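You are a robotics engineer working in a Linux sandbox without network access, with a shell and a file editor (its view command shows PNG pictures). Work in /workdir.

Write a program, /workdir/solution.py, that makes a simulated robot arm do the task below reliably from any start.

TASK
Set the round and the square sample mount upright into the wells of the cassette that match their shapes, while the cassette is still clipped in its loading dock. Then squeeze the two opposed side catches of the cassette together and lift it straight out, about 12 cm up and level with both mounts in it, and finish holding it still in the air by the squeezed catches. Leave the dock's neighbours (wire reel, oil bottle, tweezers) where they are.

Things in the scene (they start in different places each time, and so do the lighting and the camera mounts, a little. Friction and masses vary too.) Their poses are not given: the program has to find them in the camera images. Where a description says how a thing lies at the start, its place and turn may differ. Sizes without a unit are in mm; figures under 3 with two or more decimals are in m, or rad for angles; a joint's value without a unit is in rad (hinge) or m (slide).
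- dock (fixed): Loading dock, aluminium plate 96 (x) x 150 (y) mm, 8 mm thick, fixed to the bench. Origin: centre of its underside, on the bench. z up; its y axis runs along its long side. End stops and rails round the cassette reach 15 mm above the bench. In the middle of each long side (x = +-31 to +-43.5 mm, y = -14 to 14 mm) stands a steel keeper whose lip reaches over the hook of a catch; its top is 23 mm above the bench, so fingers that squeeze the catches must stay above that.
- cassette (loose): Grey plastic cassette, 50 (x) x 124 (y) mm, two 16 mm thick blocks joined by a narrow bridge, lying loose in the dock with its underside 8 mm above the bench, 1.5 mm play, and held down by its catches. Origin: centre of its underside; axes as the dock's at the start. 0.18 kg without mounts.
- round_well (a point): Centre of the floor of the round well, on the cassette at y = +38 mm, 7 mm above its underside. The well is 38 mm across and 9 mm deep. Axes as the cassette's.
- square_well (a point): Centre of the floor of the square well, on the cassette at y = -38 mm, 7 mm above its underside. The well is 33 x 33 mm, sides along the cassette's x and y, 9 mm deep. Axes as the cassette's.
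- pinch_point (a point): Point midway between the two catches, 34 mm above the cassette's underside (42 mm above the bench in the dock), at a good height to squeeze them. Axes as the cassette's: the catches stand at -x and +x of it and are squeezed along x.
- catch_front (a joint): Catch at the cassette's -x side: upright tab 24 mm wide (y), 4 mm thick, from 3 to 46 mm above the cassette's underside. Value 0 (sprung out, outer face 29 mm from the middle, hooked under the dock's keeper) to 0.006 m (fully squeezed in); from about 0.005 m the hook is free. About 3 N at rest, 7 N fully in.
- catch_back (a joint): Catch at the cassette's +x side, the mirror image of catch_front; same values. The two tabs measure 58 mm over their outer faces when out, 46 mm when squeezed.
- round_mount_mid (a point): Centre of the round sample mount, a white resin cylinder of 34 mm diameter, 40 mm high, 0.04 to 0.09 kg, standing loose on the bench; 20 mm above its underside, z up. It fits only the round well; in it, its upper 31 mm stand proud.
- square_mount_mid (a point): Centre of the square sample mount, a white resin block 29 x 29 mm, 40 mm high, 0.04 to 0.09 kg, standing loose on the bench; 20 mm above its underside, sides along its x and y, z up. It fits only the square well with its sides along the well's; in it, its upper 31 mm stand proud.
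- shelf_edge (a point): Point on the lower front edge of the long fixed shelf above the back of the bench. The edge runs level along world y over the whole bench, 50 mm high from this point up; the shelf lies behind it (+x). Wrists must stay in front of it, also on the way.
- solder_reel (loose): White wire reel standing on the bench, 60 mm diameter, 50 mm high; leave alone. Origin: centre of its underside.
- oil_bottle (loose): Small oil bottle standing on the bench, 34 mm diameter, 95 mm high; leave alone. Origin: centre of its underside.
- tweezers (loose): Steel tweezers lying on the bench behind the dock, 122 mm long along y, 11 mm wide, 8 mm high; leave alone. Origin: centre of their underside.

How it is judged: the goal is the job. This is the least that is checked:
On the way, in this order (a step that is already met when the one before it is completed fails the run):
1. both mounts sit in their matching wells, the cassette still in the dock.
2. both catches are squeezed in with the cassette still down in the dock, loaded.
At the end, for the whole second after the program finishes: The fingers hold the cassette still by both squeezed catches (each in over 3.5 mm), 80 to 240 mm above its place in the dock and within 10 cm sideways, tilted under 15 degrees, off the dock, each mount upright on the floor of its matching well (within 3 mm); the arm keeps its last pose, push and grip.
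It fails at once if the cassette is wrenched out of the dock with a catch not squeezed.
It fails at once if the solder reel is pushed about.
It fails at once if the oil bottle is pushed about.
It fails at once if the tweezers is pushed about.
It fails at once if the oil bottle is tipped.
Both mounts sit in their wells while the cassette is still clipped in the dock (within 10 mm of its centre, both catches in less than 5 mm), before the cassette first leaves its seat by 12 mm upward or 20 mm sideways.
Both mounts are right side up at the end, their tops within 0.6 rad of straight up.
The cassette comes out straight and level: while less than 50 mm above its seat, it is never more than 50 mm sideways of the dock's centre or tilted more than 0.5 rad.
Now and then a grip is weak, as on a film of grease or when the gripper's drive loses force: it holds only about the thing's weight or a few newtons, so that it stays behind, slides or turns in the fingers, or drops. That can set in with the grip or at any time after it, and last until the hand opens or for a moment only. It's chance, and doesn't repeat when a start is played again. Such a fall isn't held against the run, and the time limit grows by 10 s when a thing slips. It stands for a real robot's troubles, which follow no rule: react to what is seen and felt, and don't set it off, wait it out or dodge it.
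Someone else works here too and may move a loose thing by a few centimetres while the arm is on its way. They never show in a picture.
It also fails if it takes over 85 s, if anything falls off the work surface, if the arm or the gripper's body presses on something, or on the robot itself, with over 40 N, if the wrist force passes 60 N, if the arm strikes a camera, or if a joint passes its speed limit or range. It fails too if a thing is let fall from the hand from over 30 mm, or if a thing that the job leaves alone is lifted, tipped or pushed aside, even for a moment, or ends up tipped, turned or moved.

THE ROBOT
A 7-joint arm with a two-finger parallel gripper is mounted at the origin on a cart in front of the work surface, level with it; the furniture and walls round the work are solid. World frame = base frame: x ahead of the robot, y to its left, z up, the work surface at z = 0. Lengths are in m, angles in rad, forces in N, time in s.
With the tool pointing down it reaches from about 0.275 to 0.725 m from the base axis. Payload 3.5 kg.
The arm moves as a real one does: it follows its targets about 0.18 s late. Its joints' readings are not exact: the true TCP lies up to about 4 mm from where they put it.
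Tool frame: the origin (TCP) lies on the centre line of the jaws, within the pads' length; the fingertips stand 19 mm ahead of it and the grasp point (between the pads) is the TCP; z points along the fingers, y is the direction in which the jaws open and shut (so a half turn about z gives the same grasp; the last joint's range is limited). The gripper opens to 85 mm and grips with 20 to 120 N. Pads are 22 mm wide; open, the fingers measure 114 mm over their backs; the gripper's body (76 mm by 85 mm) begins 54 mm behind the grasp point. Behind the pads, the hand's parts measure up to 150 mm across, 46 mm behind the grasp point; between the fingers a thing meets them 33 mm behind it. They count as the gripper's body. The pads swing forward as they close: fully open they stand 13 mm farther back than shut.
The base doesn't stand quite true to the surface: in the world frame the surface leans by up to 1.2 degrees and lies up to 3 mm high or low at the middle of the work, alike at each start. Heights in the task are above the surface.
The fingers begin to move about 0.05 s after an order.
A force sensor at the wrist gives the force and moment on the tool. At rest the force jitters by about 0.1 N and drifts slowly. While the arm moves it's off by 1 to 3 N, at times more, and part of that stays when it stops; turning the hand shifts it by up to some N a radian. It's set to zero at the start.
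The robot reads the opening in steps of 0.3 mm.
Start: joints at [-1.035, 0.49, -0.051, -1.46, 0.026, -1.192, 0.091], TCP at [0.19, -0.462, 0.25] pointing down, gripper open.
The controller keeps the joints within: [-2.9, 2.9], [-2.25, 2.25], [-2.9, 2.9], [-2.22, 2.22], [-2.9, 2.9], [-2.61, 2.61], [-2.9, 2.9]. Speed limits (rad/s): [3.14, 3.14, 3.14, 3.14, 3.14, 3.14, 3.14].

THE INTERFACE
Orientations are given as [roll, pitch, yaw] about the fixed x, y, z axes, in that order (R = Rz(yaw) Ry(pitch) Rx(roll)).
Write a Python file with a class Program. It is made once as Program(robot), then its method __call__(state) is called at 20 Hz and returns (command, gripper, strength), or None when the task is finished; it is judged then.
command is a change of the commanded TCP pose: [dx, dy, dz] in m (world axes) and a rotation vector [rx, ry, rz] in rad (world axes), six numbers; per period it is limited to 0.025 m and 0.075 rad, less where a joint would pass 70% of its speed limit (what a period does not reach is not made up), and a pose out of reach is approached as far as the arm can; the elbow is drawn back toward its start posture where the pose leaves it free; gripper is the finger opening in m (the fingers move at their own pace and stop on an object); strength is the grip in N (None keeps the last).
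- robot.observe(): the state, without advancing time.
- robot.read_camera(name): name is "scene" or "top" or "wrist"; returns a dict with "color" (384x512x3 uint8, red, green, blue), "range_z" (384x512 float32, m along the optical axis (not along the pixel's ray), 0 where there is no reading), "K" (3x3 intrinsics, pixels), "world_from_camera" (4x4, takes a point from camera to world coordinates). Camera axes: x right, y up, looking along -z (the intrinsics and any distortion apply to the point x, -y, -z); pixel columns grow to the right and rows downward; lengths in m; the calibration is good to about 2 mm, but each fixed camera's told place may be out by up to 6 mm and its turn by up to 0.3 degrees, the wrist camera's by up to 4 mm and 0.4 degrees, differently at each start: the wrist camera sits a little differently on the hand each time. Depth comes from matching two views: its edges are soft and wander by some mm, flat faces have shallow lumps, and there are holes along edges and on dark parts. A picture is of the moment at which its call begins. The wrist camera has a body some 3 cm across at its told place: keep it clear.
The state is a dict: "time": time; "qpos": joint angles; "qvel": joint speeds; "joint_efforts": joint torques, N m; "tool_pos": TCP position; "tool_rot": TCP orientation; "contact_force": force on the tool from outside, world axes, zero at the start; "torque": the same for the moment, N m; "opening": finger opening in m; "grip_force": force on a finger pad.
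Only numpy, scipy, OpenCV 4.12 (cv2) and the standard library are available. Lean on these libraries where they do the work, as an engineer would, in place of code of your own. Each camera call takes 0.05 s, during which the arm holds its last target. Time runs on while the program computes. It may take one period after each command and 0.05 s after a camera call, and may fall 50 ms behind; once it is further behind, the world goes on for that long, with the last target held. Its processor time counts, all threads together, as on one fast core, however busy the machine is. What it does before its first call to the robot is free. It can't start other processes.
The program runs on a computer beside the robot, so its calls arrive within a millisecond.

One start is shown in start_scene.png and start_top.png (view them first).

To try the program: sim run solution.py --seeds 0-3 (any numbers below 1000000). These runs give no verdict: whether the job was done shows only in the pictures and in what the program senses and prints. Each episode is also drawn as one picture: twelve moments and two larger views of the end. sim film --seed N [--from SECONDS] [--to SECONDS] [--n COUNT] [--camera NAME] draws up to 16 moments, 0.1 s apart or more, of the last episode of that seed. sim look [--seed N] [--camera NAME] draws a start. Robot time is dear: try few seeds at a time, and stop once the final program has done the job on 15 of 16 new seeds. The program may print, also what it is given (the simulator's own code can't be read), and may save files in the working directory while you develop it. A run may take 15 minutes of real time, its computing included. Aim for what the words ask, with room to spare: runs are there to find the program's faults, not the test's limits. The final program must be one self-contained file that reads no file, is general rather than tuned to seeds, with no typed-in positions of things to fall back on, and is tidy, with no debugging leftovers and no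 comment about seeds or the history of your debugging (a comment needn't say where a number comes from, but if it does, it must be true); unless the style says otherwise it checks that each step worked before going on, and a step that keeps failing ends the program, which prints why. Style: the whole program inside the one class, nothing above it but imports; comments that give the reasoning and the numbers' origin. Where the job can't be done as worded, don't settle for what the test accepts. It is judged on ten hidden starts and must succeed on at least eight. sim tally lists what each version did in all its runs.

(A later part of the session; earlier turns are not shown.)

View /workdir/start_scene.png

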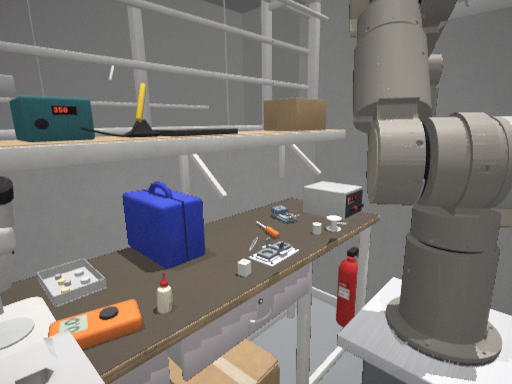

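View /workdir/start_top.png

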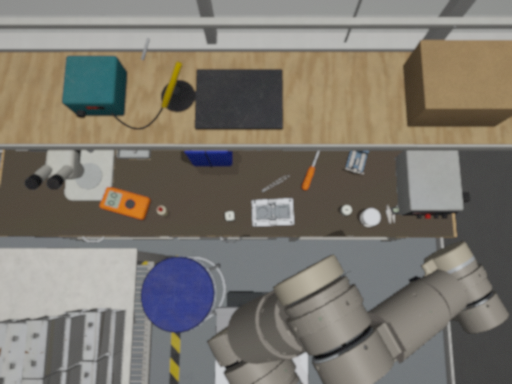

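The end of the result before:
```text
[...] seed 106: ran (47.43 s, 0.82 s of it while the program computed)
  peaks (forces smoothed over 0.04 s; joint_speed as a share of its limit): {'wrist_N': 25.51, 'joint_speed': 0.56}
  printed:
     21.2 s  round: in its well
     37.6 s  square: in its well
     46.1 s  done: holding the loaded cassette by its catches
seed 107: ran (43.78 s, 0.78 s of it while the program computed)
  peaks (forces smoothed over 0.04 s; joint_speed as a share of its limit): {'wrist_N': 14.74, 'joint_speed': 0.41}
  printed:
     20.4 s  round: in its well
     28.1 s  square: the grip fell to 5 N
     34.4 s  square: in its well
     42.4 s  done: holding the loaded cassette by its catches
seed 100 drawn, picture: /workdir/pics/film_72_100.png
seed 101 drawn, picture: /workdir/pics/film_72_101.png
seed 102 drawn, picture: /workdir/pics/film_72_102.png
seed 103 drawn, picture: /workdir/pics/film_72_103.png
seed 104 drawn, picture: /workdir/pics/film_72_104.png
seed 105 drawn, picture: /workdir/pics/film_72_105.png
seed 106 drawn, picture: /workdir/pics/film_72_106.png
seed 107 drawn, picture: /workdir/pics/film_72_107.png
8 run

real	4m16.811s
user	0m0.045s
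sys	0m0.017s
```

```bash
cd /workdir; sim run solution.py --seeds 108-115 | grep -v drawn; sim tally | tail -3; python3 - <<'E'
import cv2,glob,numpy as np
for nm,r in (('a',range(100,108)),('b',range(108,116))):
    t=[]
    for s in r:
        im=cv2.imread(sorted(glob.glob(f'pics/film_*_{s}.png'))[-1])
        x=np.hstack([cv2.resize(im[675:,:600],(450,338)),cv2.resize(im[450:675,900:],(450,338))]);cv2.putText(x,str(s),(5,330),0,.8,(0,255,255),2);t.append(x)
    cv2.imwrite(nm+'.png',np.vstack([np.hstack(t[i:i+2]) for i in range(0,8,2)]))
E
```

View /workdir/a.png

View /workdir/b.png

```text
seed 108: ran (43.92 s, 1.77 s of it while the program computed)
  peaks (forces smoothed over 0.04 s; joint_speed as a share of its limit): {'wrist_N': 14.63, 'joint_speed': 0.57}; upsets: ['round_mount was moved 27 mm at 5.4 s']
  printed:
     21.6 s  round: in its well
     34.4 s  square: in its well
     42.6 s  done: holding the loaded cassette by its catches
seed 109: ran (43.24 s, 1.44 s of it while the program computed)
  peaks (forces smoothed over 0.04 s; joint_speed as a share of its limit): {'wrist_N': 15.03, 'joint_speed': 0.52}
  printed:
     20.3 s  square: in its well
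     33.8 s  round: in its well
     41.9 s  done: holding the loaded cassette by its catches
seed 110: ran (52.57 s, 1.02 s of it while the program computed)
  peaks (forces smoothed over 0.04 s; joint_speed as a share of its limit): {'wrist_N': 16.8, 'joint_speed': 0.46}
  printed:
     21.1 s  round: in its well
     28.2 s  square: the grip fell to 21 N
     31.6 s  square: put down on the bench for a fresh grip
     43.0 s  square: in its well
     51.2 s  done: holding the loaded cassette by its catches
seed 111: ran (44.73 s, 1.57 s of it while the program computed)
  peaks (forces smoothed over 0.04 s; joint_speed as a share of its limit): {'wrist_N': 15.51, 'joint_speed': 0.5}
  printed:
     17.9 s  round: the grip fell to 4 N
     20.8 s  round: in its well
     34.9 s  square: in its well
     43.4 s  done: holding the loaded cassette by its catches
seed 112: ran (41.78 s, 0.78 s of it while the program computed)
  peaks (forces smoothed over 0.04 s; joint_speed as a share of its limit): {'wrist_N': 25.69, 'joint_speed': 0.46}
  printed:
     20.3 s  round: in its well
     32.3 s  square: in its well
     40.4 s  done: holding the loaded cassette by its catches
seed 113: ran (41.76 s, 0.71 s of it while the program computed)
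  peaks (forces smoothed over 0.04 s; joint_speed as a share of its limit): {'wrist_N': 16.73, 'joint_speed': 0.41}
  printed:
     20.4 s  round: in its well
     32.5 s  square: in its well
     40.4 s  done: holding the loaded cassette by its catches
seed 114: ran (45.13 s, 0.68 s of it while the program computed)
  peaks (forces smoothed over 0.04 s; joint_speed as a share of its limit): {'wrist_N': 18.89, 'joint_speed': 0.53}
  printed:
     19.5 s  round: in its well
     25.2 s  the grip is only 6 N: gripping afresh
     35.5 s  square: in its well
     43.8 s  done: holding the loaded cassette by its catches
seed 115: ran (43.79 s, 1.14 s of it while the program computed)
  peaks (forces smoothed over 0.04 s; joint_speed as a share of its limit): {'wrist_N': 15.49, 'joint_speed': 0.41}
  printed:
     20.3 s  round: in its well
     34.5 s  square: in its well
     42.4 s  done: holding the loaded cassette by its catches
8 run
version 12, dev.py: 4 runs, on seeds 10-13; peak wrist force 2 N, highest fall 0 mm, largest shift of a thing to be left alone 0 mm
version 13, dev.py: 3 runs, on seeds 6,10-11; peak wrist force 18 N, highest fall 65 mm, largest shift of a thing to be left alone 0 mm
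version 14, solution.py as it stands: 16 runs, on seeds 100-115; peak wrist force 26 N, highest fall 0 mm, largest shift of a thing to be left alone 1 mm
```

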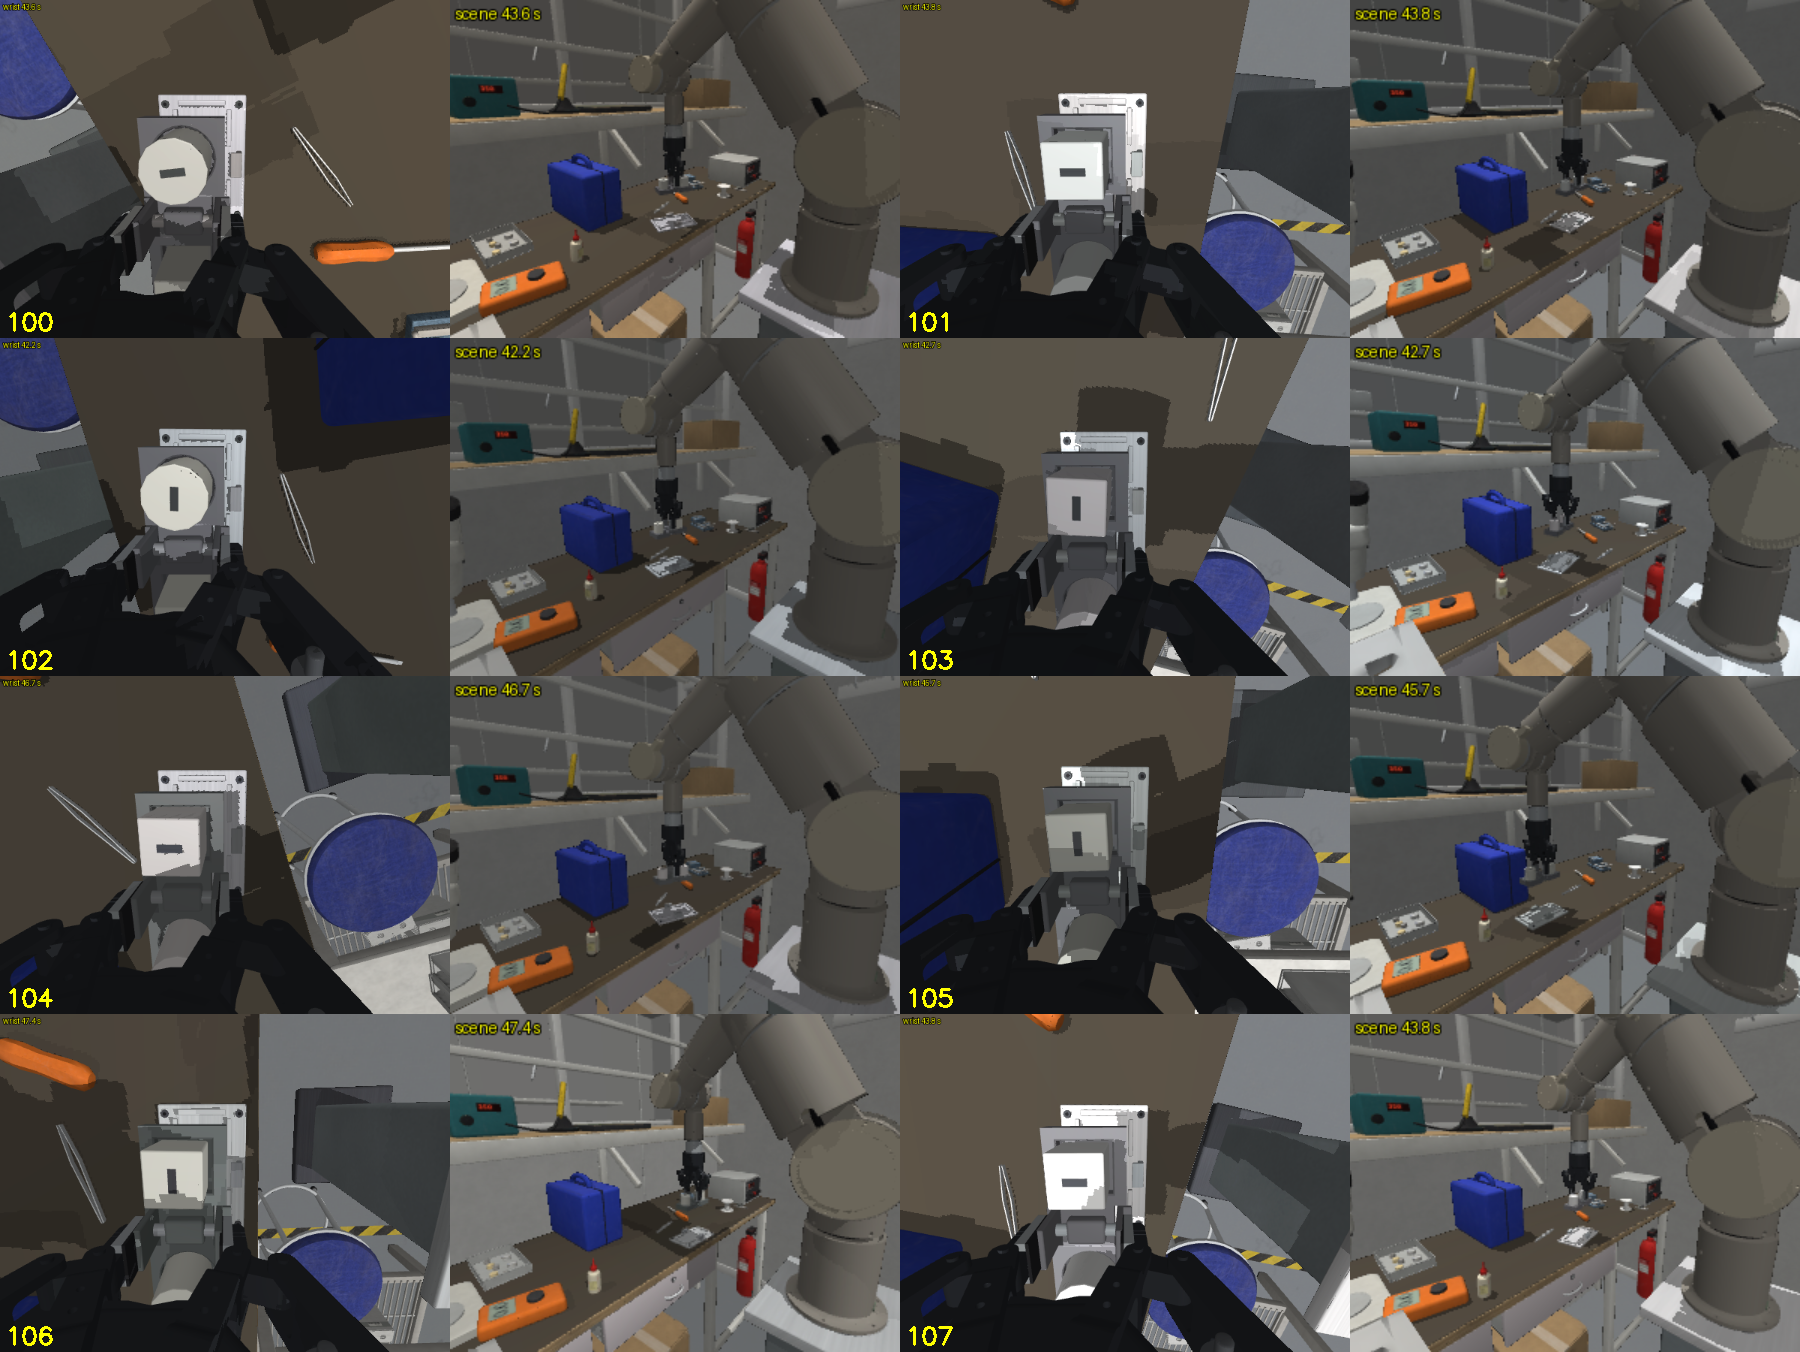

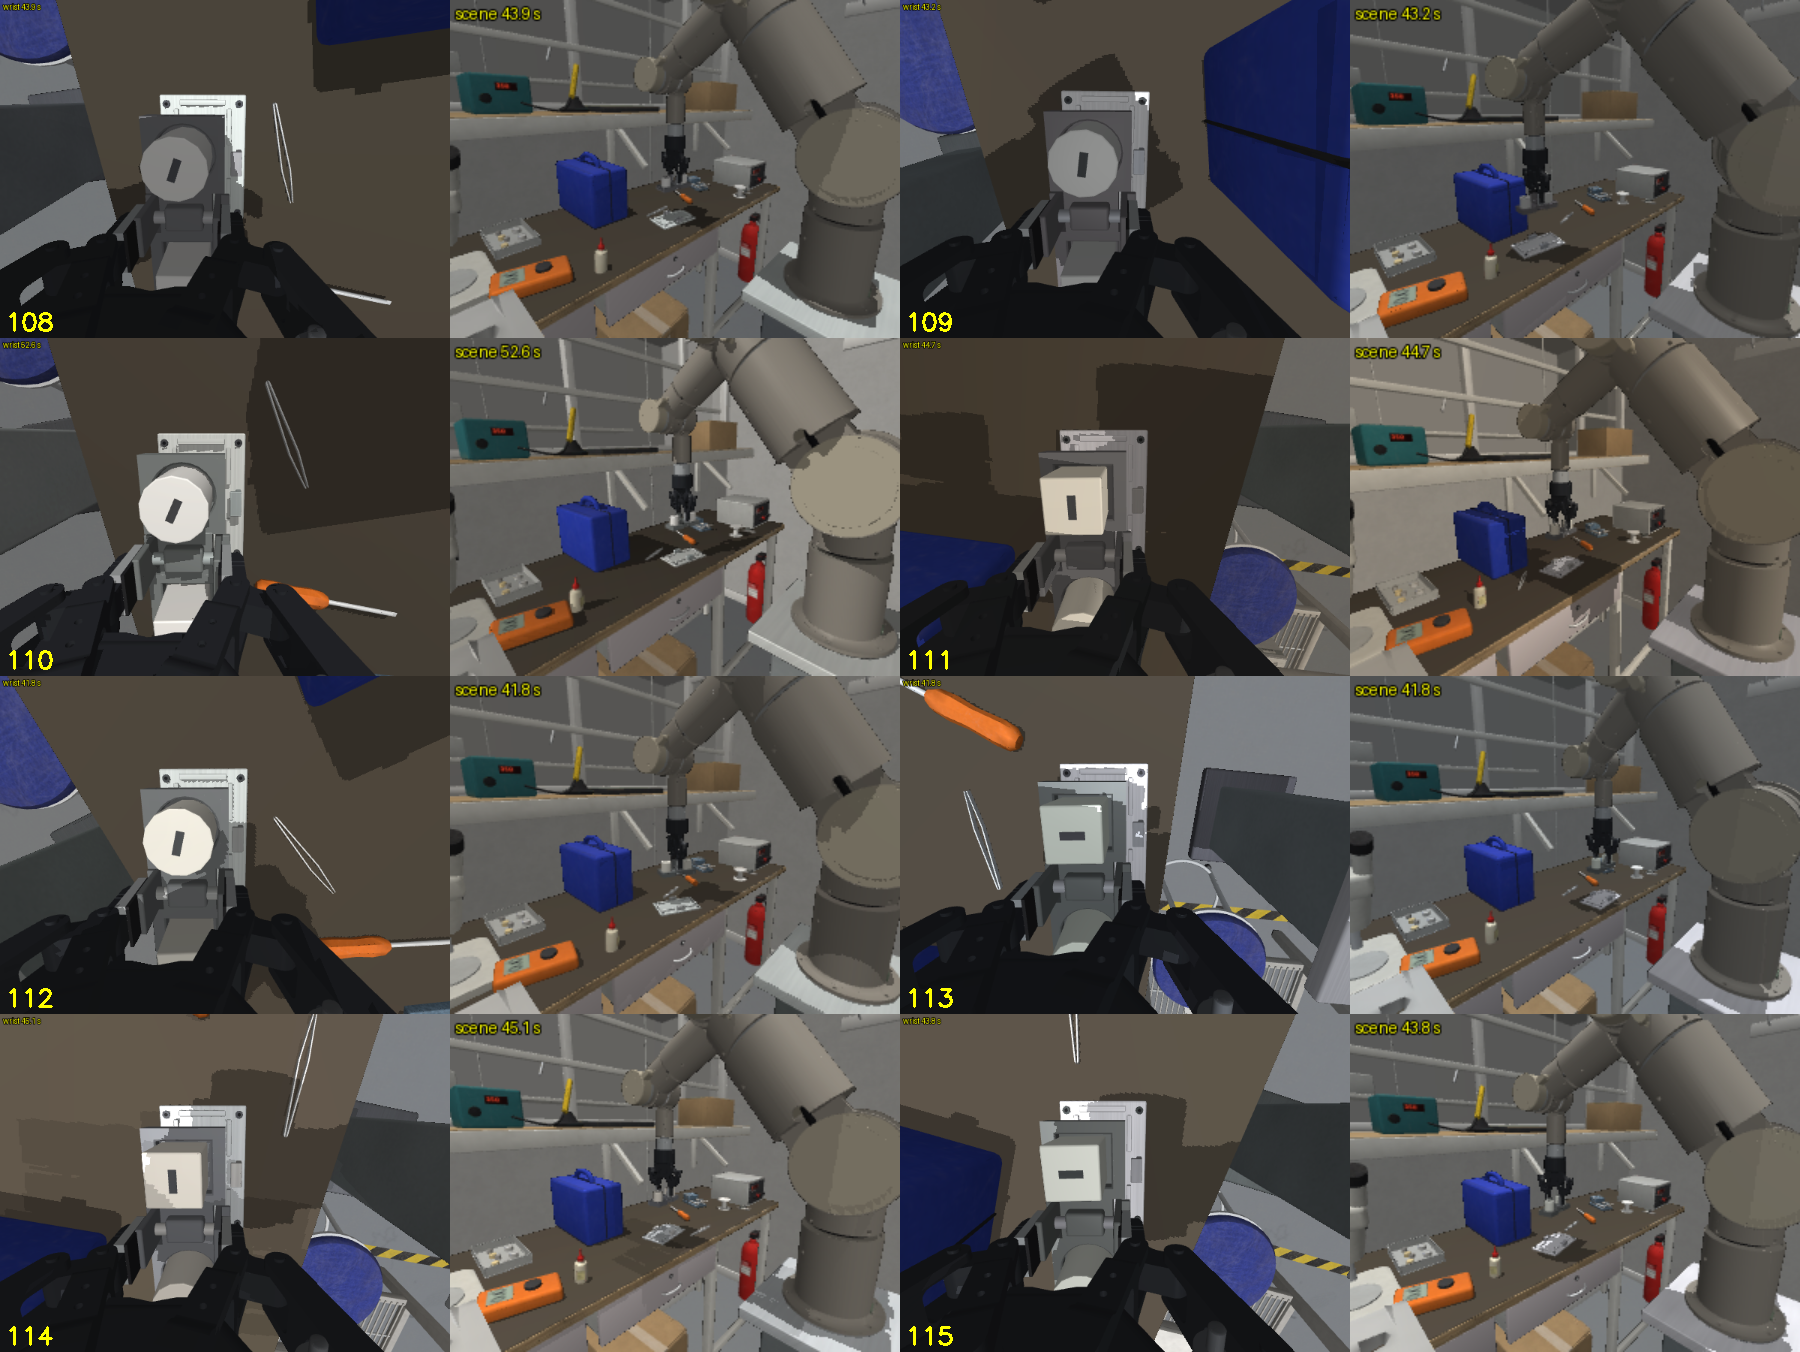

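```bash
cd /workdir; sim tally | grep -A3 "version 14"; for s in $(seq 100 115); do sim film --seed $s --from 0 --to 60 --n 2 --camera top; done | tee fl.txt; python3 - <<'E'
import cv2,numpy as np
t=[]
for l in open('fl.txt'):
    f=l.split()[-1];im=cv2.imread(f);h,w=im.shape[:2];print(im.shape,end='')
    a,b=im[:,:w//2],im[:,w//2:]
    r=slice(int(h*.36),int(h*.64));d=np.clip(cv2.absdiff(a,b).astype(int)*6,0,255).astype('u1')
    x=np.hstack([a[r],d[r]]);x=cv2.resize(x,(950,int(x.shape[0]*950/x.shape[1])));cv2.putText(x,f[-7:-4],(5,20),0,.7,(0,255,255),2);t.append(x)
cv2.imwrite('a.png',np.vstack([np.hstack(t[i:i+2]) for i in range(0,16,2)]))
E
```

View /workdir/a.png

```text
version 14, solution.py as it stands: 16 runs, on seeds 100-115; peak wrist force 26 N, highest fall 0 mm, largest shift of a thing to be left alone 1 mm
picture: /workdir/pics/part_3_100.png
picture: /workdir/pics/part_4_101.png
picture: /workdir/pics/part_5_102.png
picture: /workdir/pics/part_6_103.png
picture: /workdir/pics/part_7_104.png
picture: /workdir/pics/part_8_105.png
picture: /workdir/pics/part_9_106.png
picture: /workdir/pics/part_10_107.png
picture: /workdir/pics/part_11_108.png
picture: /workdir/pics/part_12_109.png
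picture: /workdir/pics/part_13_110.png
picture: /workdir/pics/part_14_111.png
picture: /workdir/pics/part_15_112.png
picture: /workdir/pics/part_16_113.png
picture: /workdir/pics/part_17_114.png
picture: /workdir/pics/part_18_115.png
(450, 1200, 3)(450, 1200, 3)(450, 1200, 3)(450, 1200, 3)(450, 1200, 3)(450, 1200, 3)(450, 1200, 3)(450, 1200, 3)(450, 1200, 3)(450, 1200, 3)(450, 1200, 3)(450, 1200, 3)(450, 1200, 3)(450, 1200, 3)(450, 1200, 3)(450, 1200, 3)
```

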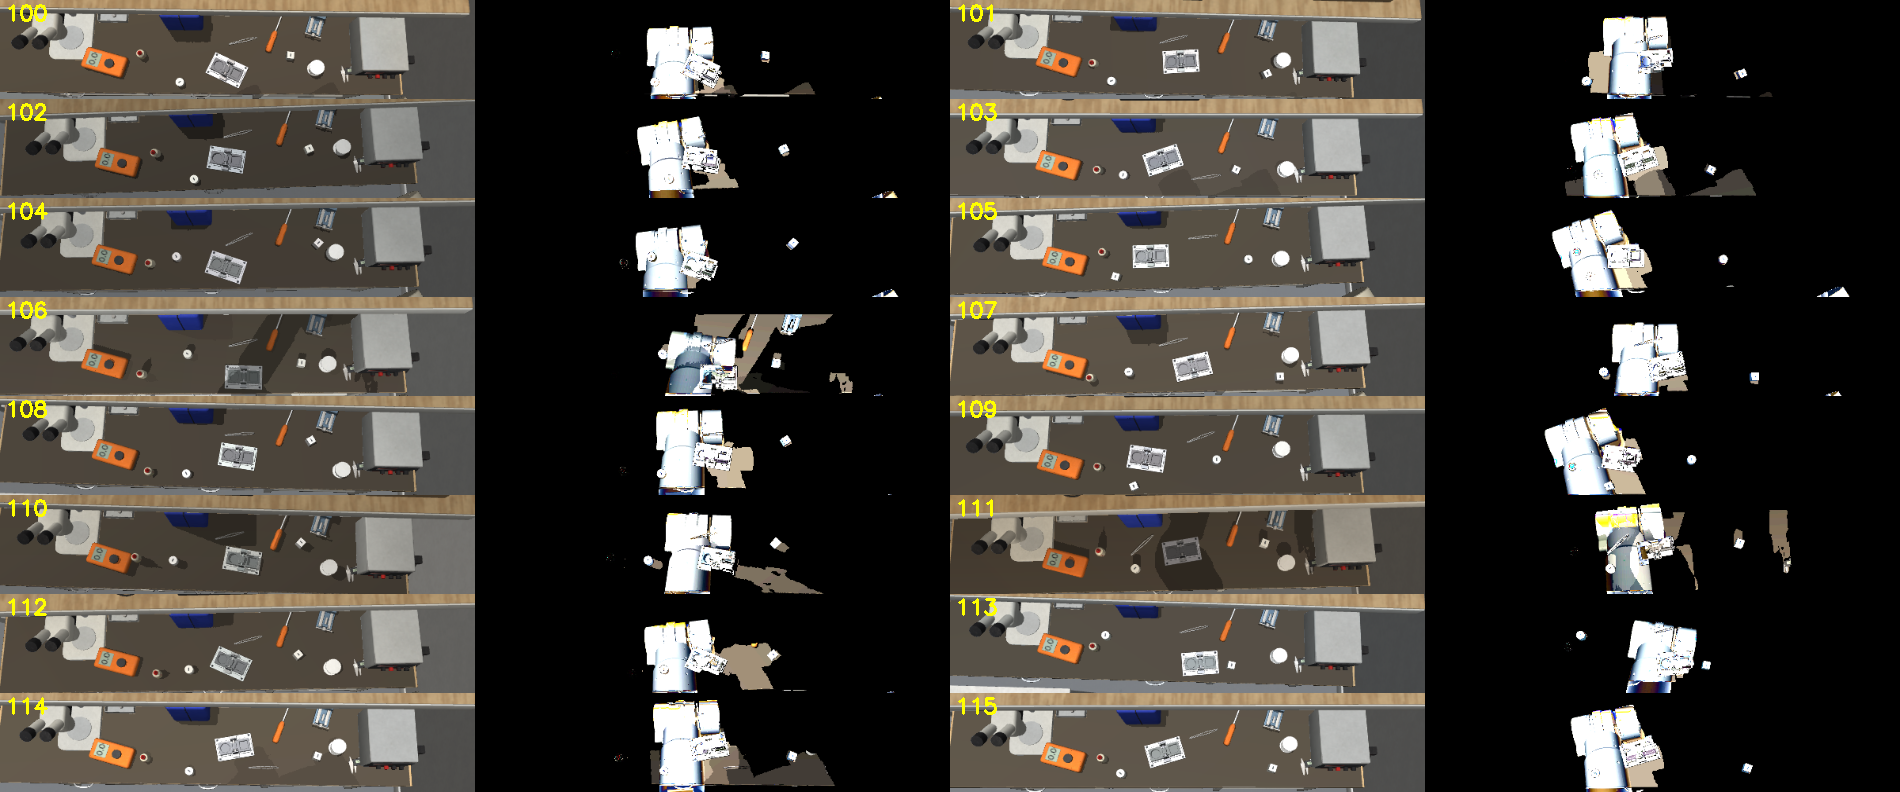

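```bash
cd /workdir; for s in 104 114 113; do for w in "0 3" "26 29" "33 36" "39 42"; do set -- $w; echo -n "$s $1-$2 "; sim film --seed $s --from $1 --to $2 --n 2 --camera scene; done; echo -n "$s 8-18 "; sim film --seed $s --from 3 --to 26 --n 2 --camera scene; done > fl.txt; python3 - <<'E'
import cv2,numpy as np
rows={}
for l in open('fl.txt'):
    s,w,_,f=l.split();im=cv2.imread(f);a,b=im[:,:600],im[:,600:]
    r=a.astype(int);m=((r[...,2]>1.8*r[...,1]+20)&(abs(r[...,1]-r[...,0])<12));m[:290]=0;m[380:]=0;m[:,260:]=0;m[:,150:][:,:0]=0;m[:,:150]=0
    y,x=[int(np.median(v)) for v in np.nonzero(m)];R=np.s_[y-18:y+48,x-18:x+18]
    d=cv2.absdiff(a[R],b[R]);print(s,w.replace('8-18','3-26'),int((d.max(2)>6).sum()),int(d.sum()))
    rows.setdefault(s,[]).append(cv2.resize(np.hstack([b[R],np.clip(d*5.,0,255).astype('u1')]),None,fx=4,fy=4,interpolation=0))
cv2.imwrite('a.png',np.vstack([np.hstack(v) for v in rows.values()]))
E
```

View /workdir/a.png

```text
104 0-3 86 4580
104 26-29 0 0
104 33-36 734 59406
104 39-42 0 0
104 3-26 0 33
114 0-3 60 3195
114 26-29 0 0
114 33-36 19 551
114 39-42 0 0
114 3-26 0 26
113 0-3 14 841
113 26-29 0 0
113 33-36 0 0
113 39-42 0 0
113 3-26 217 50598
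```

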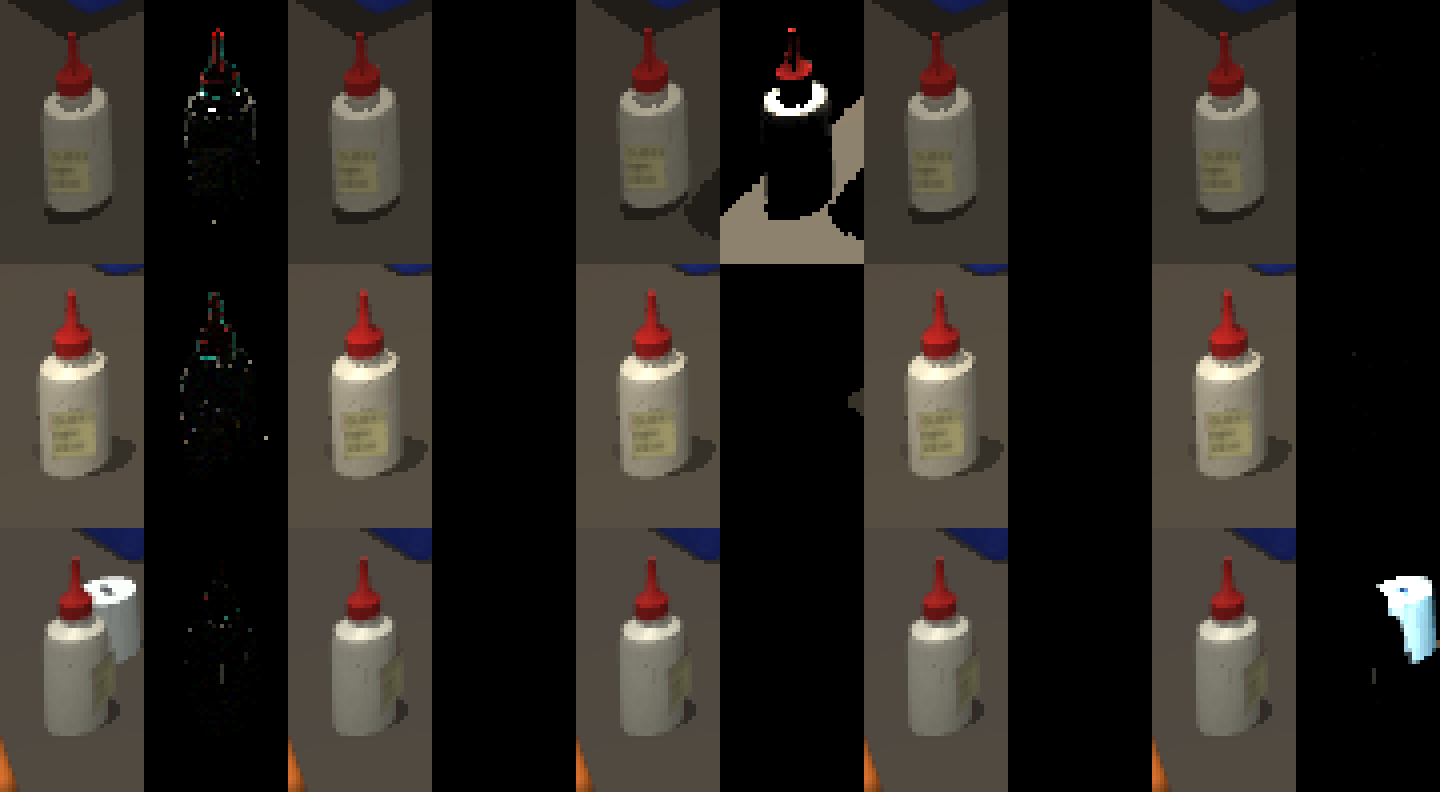

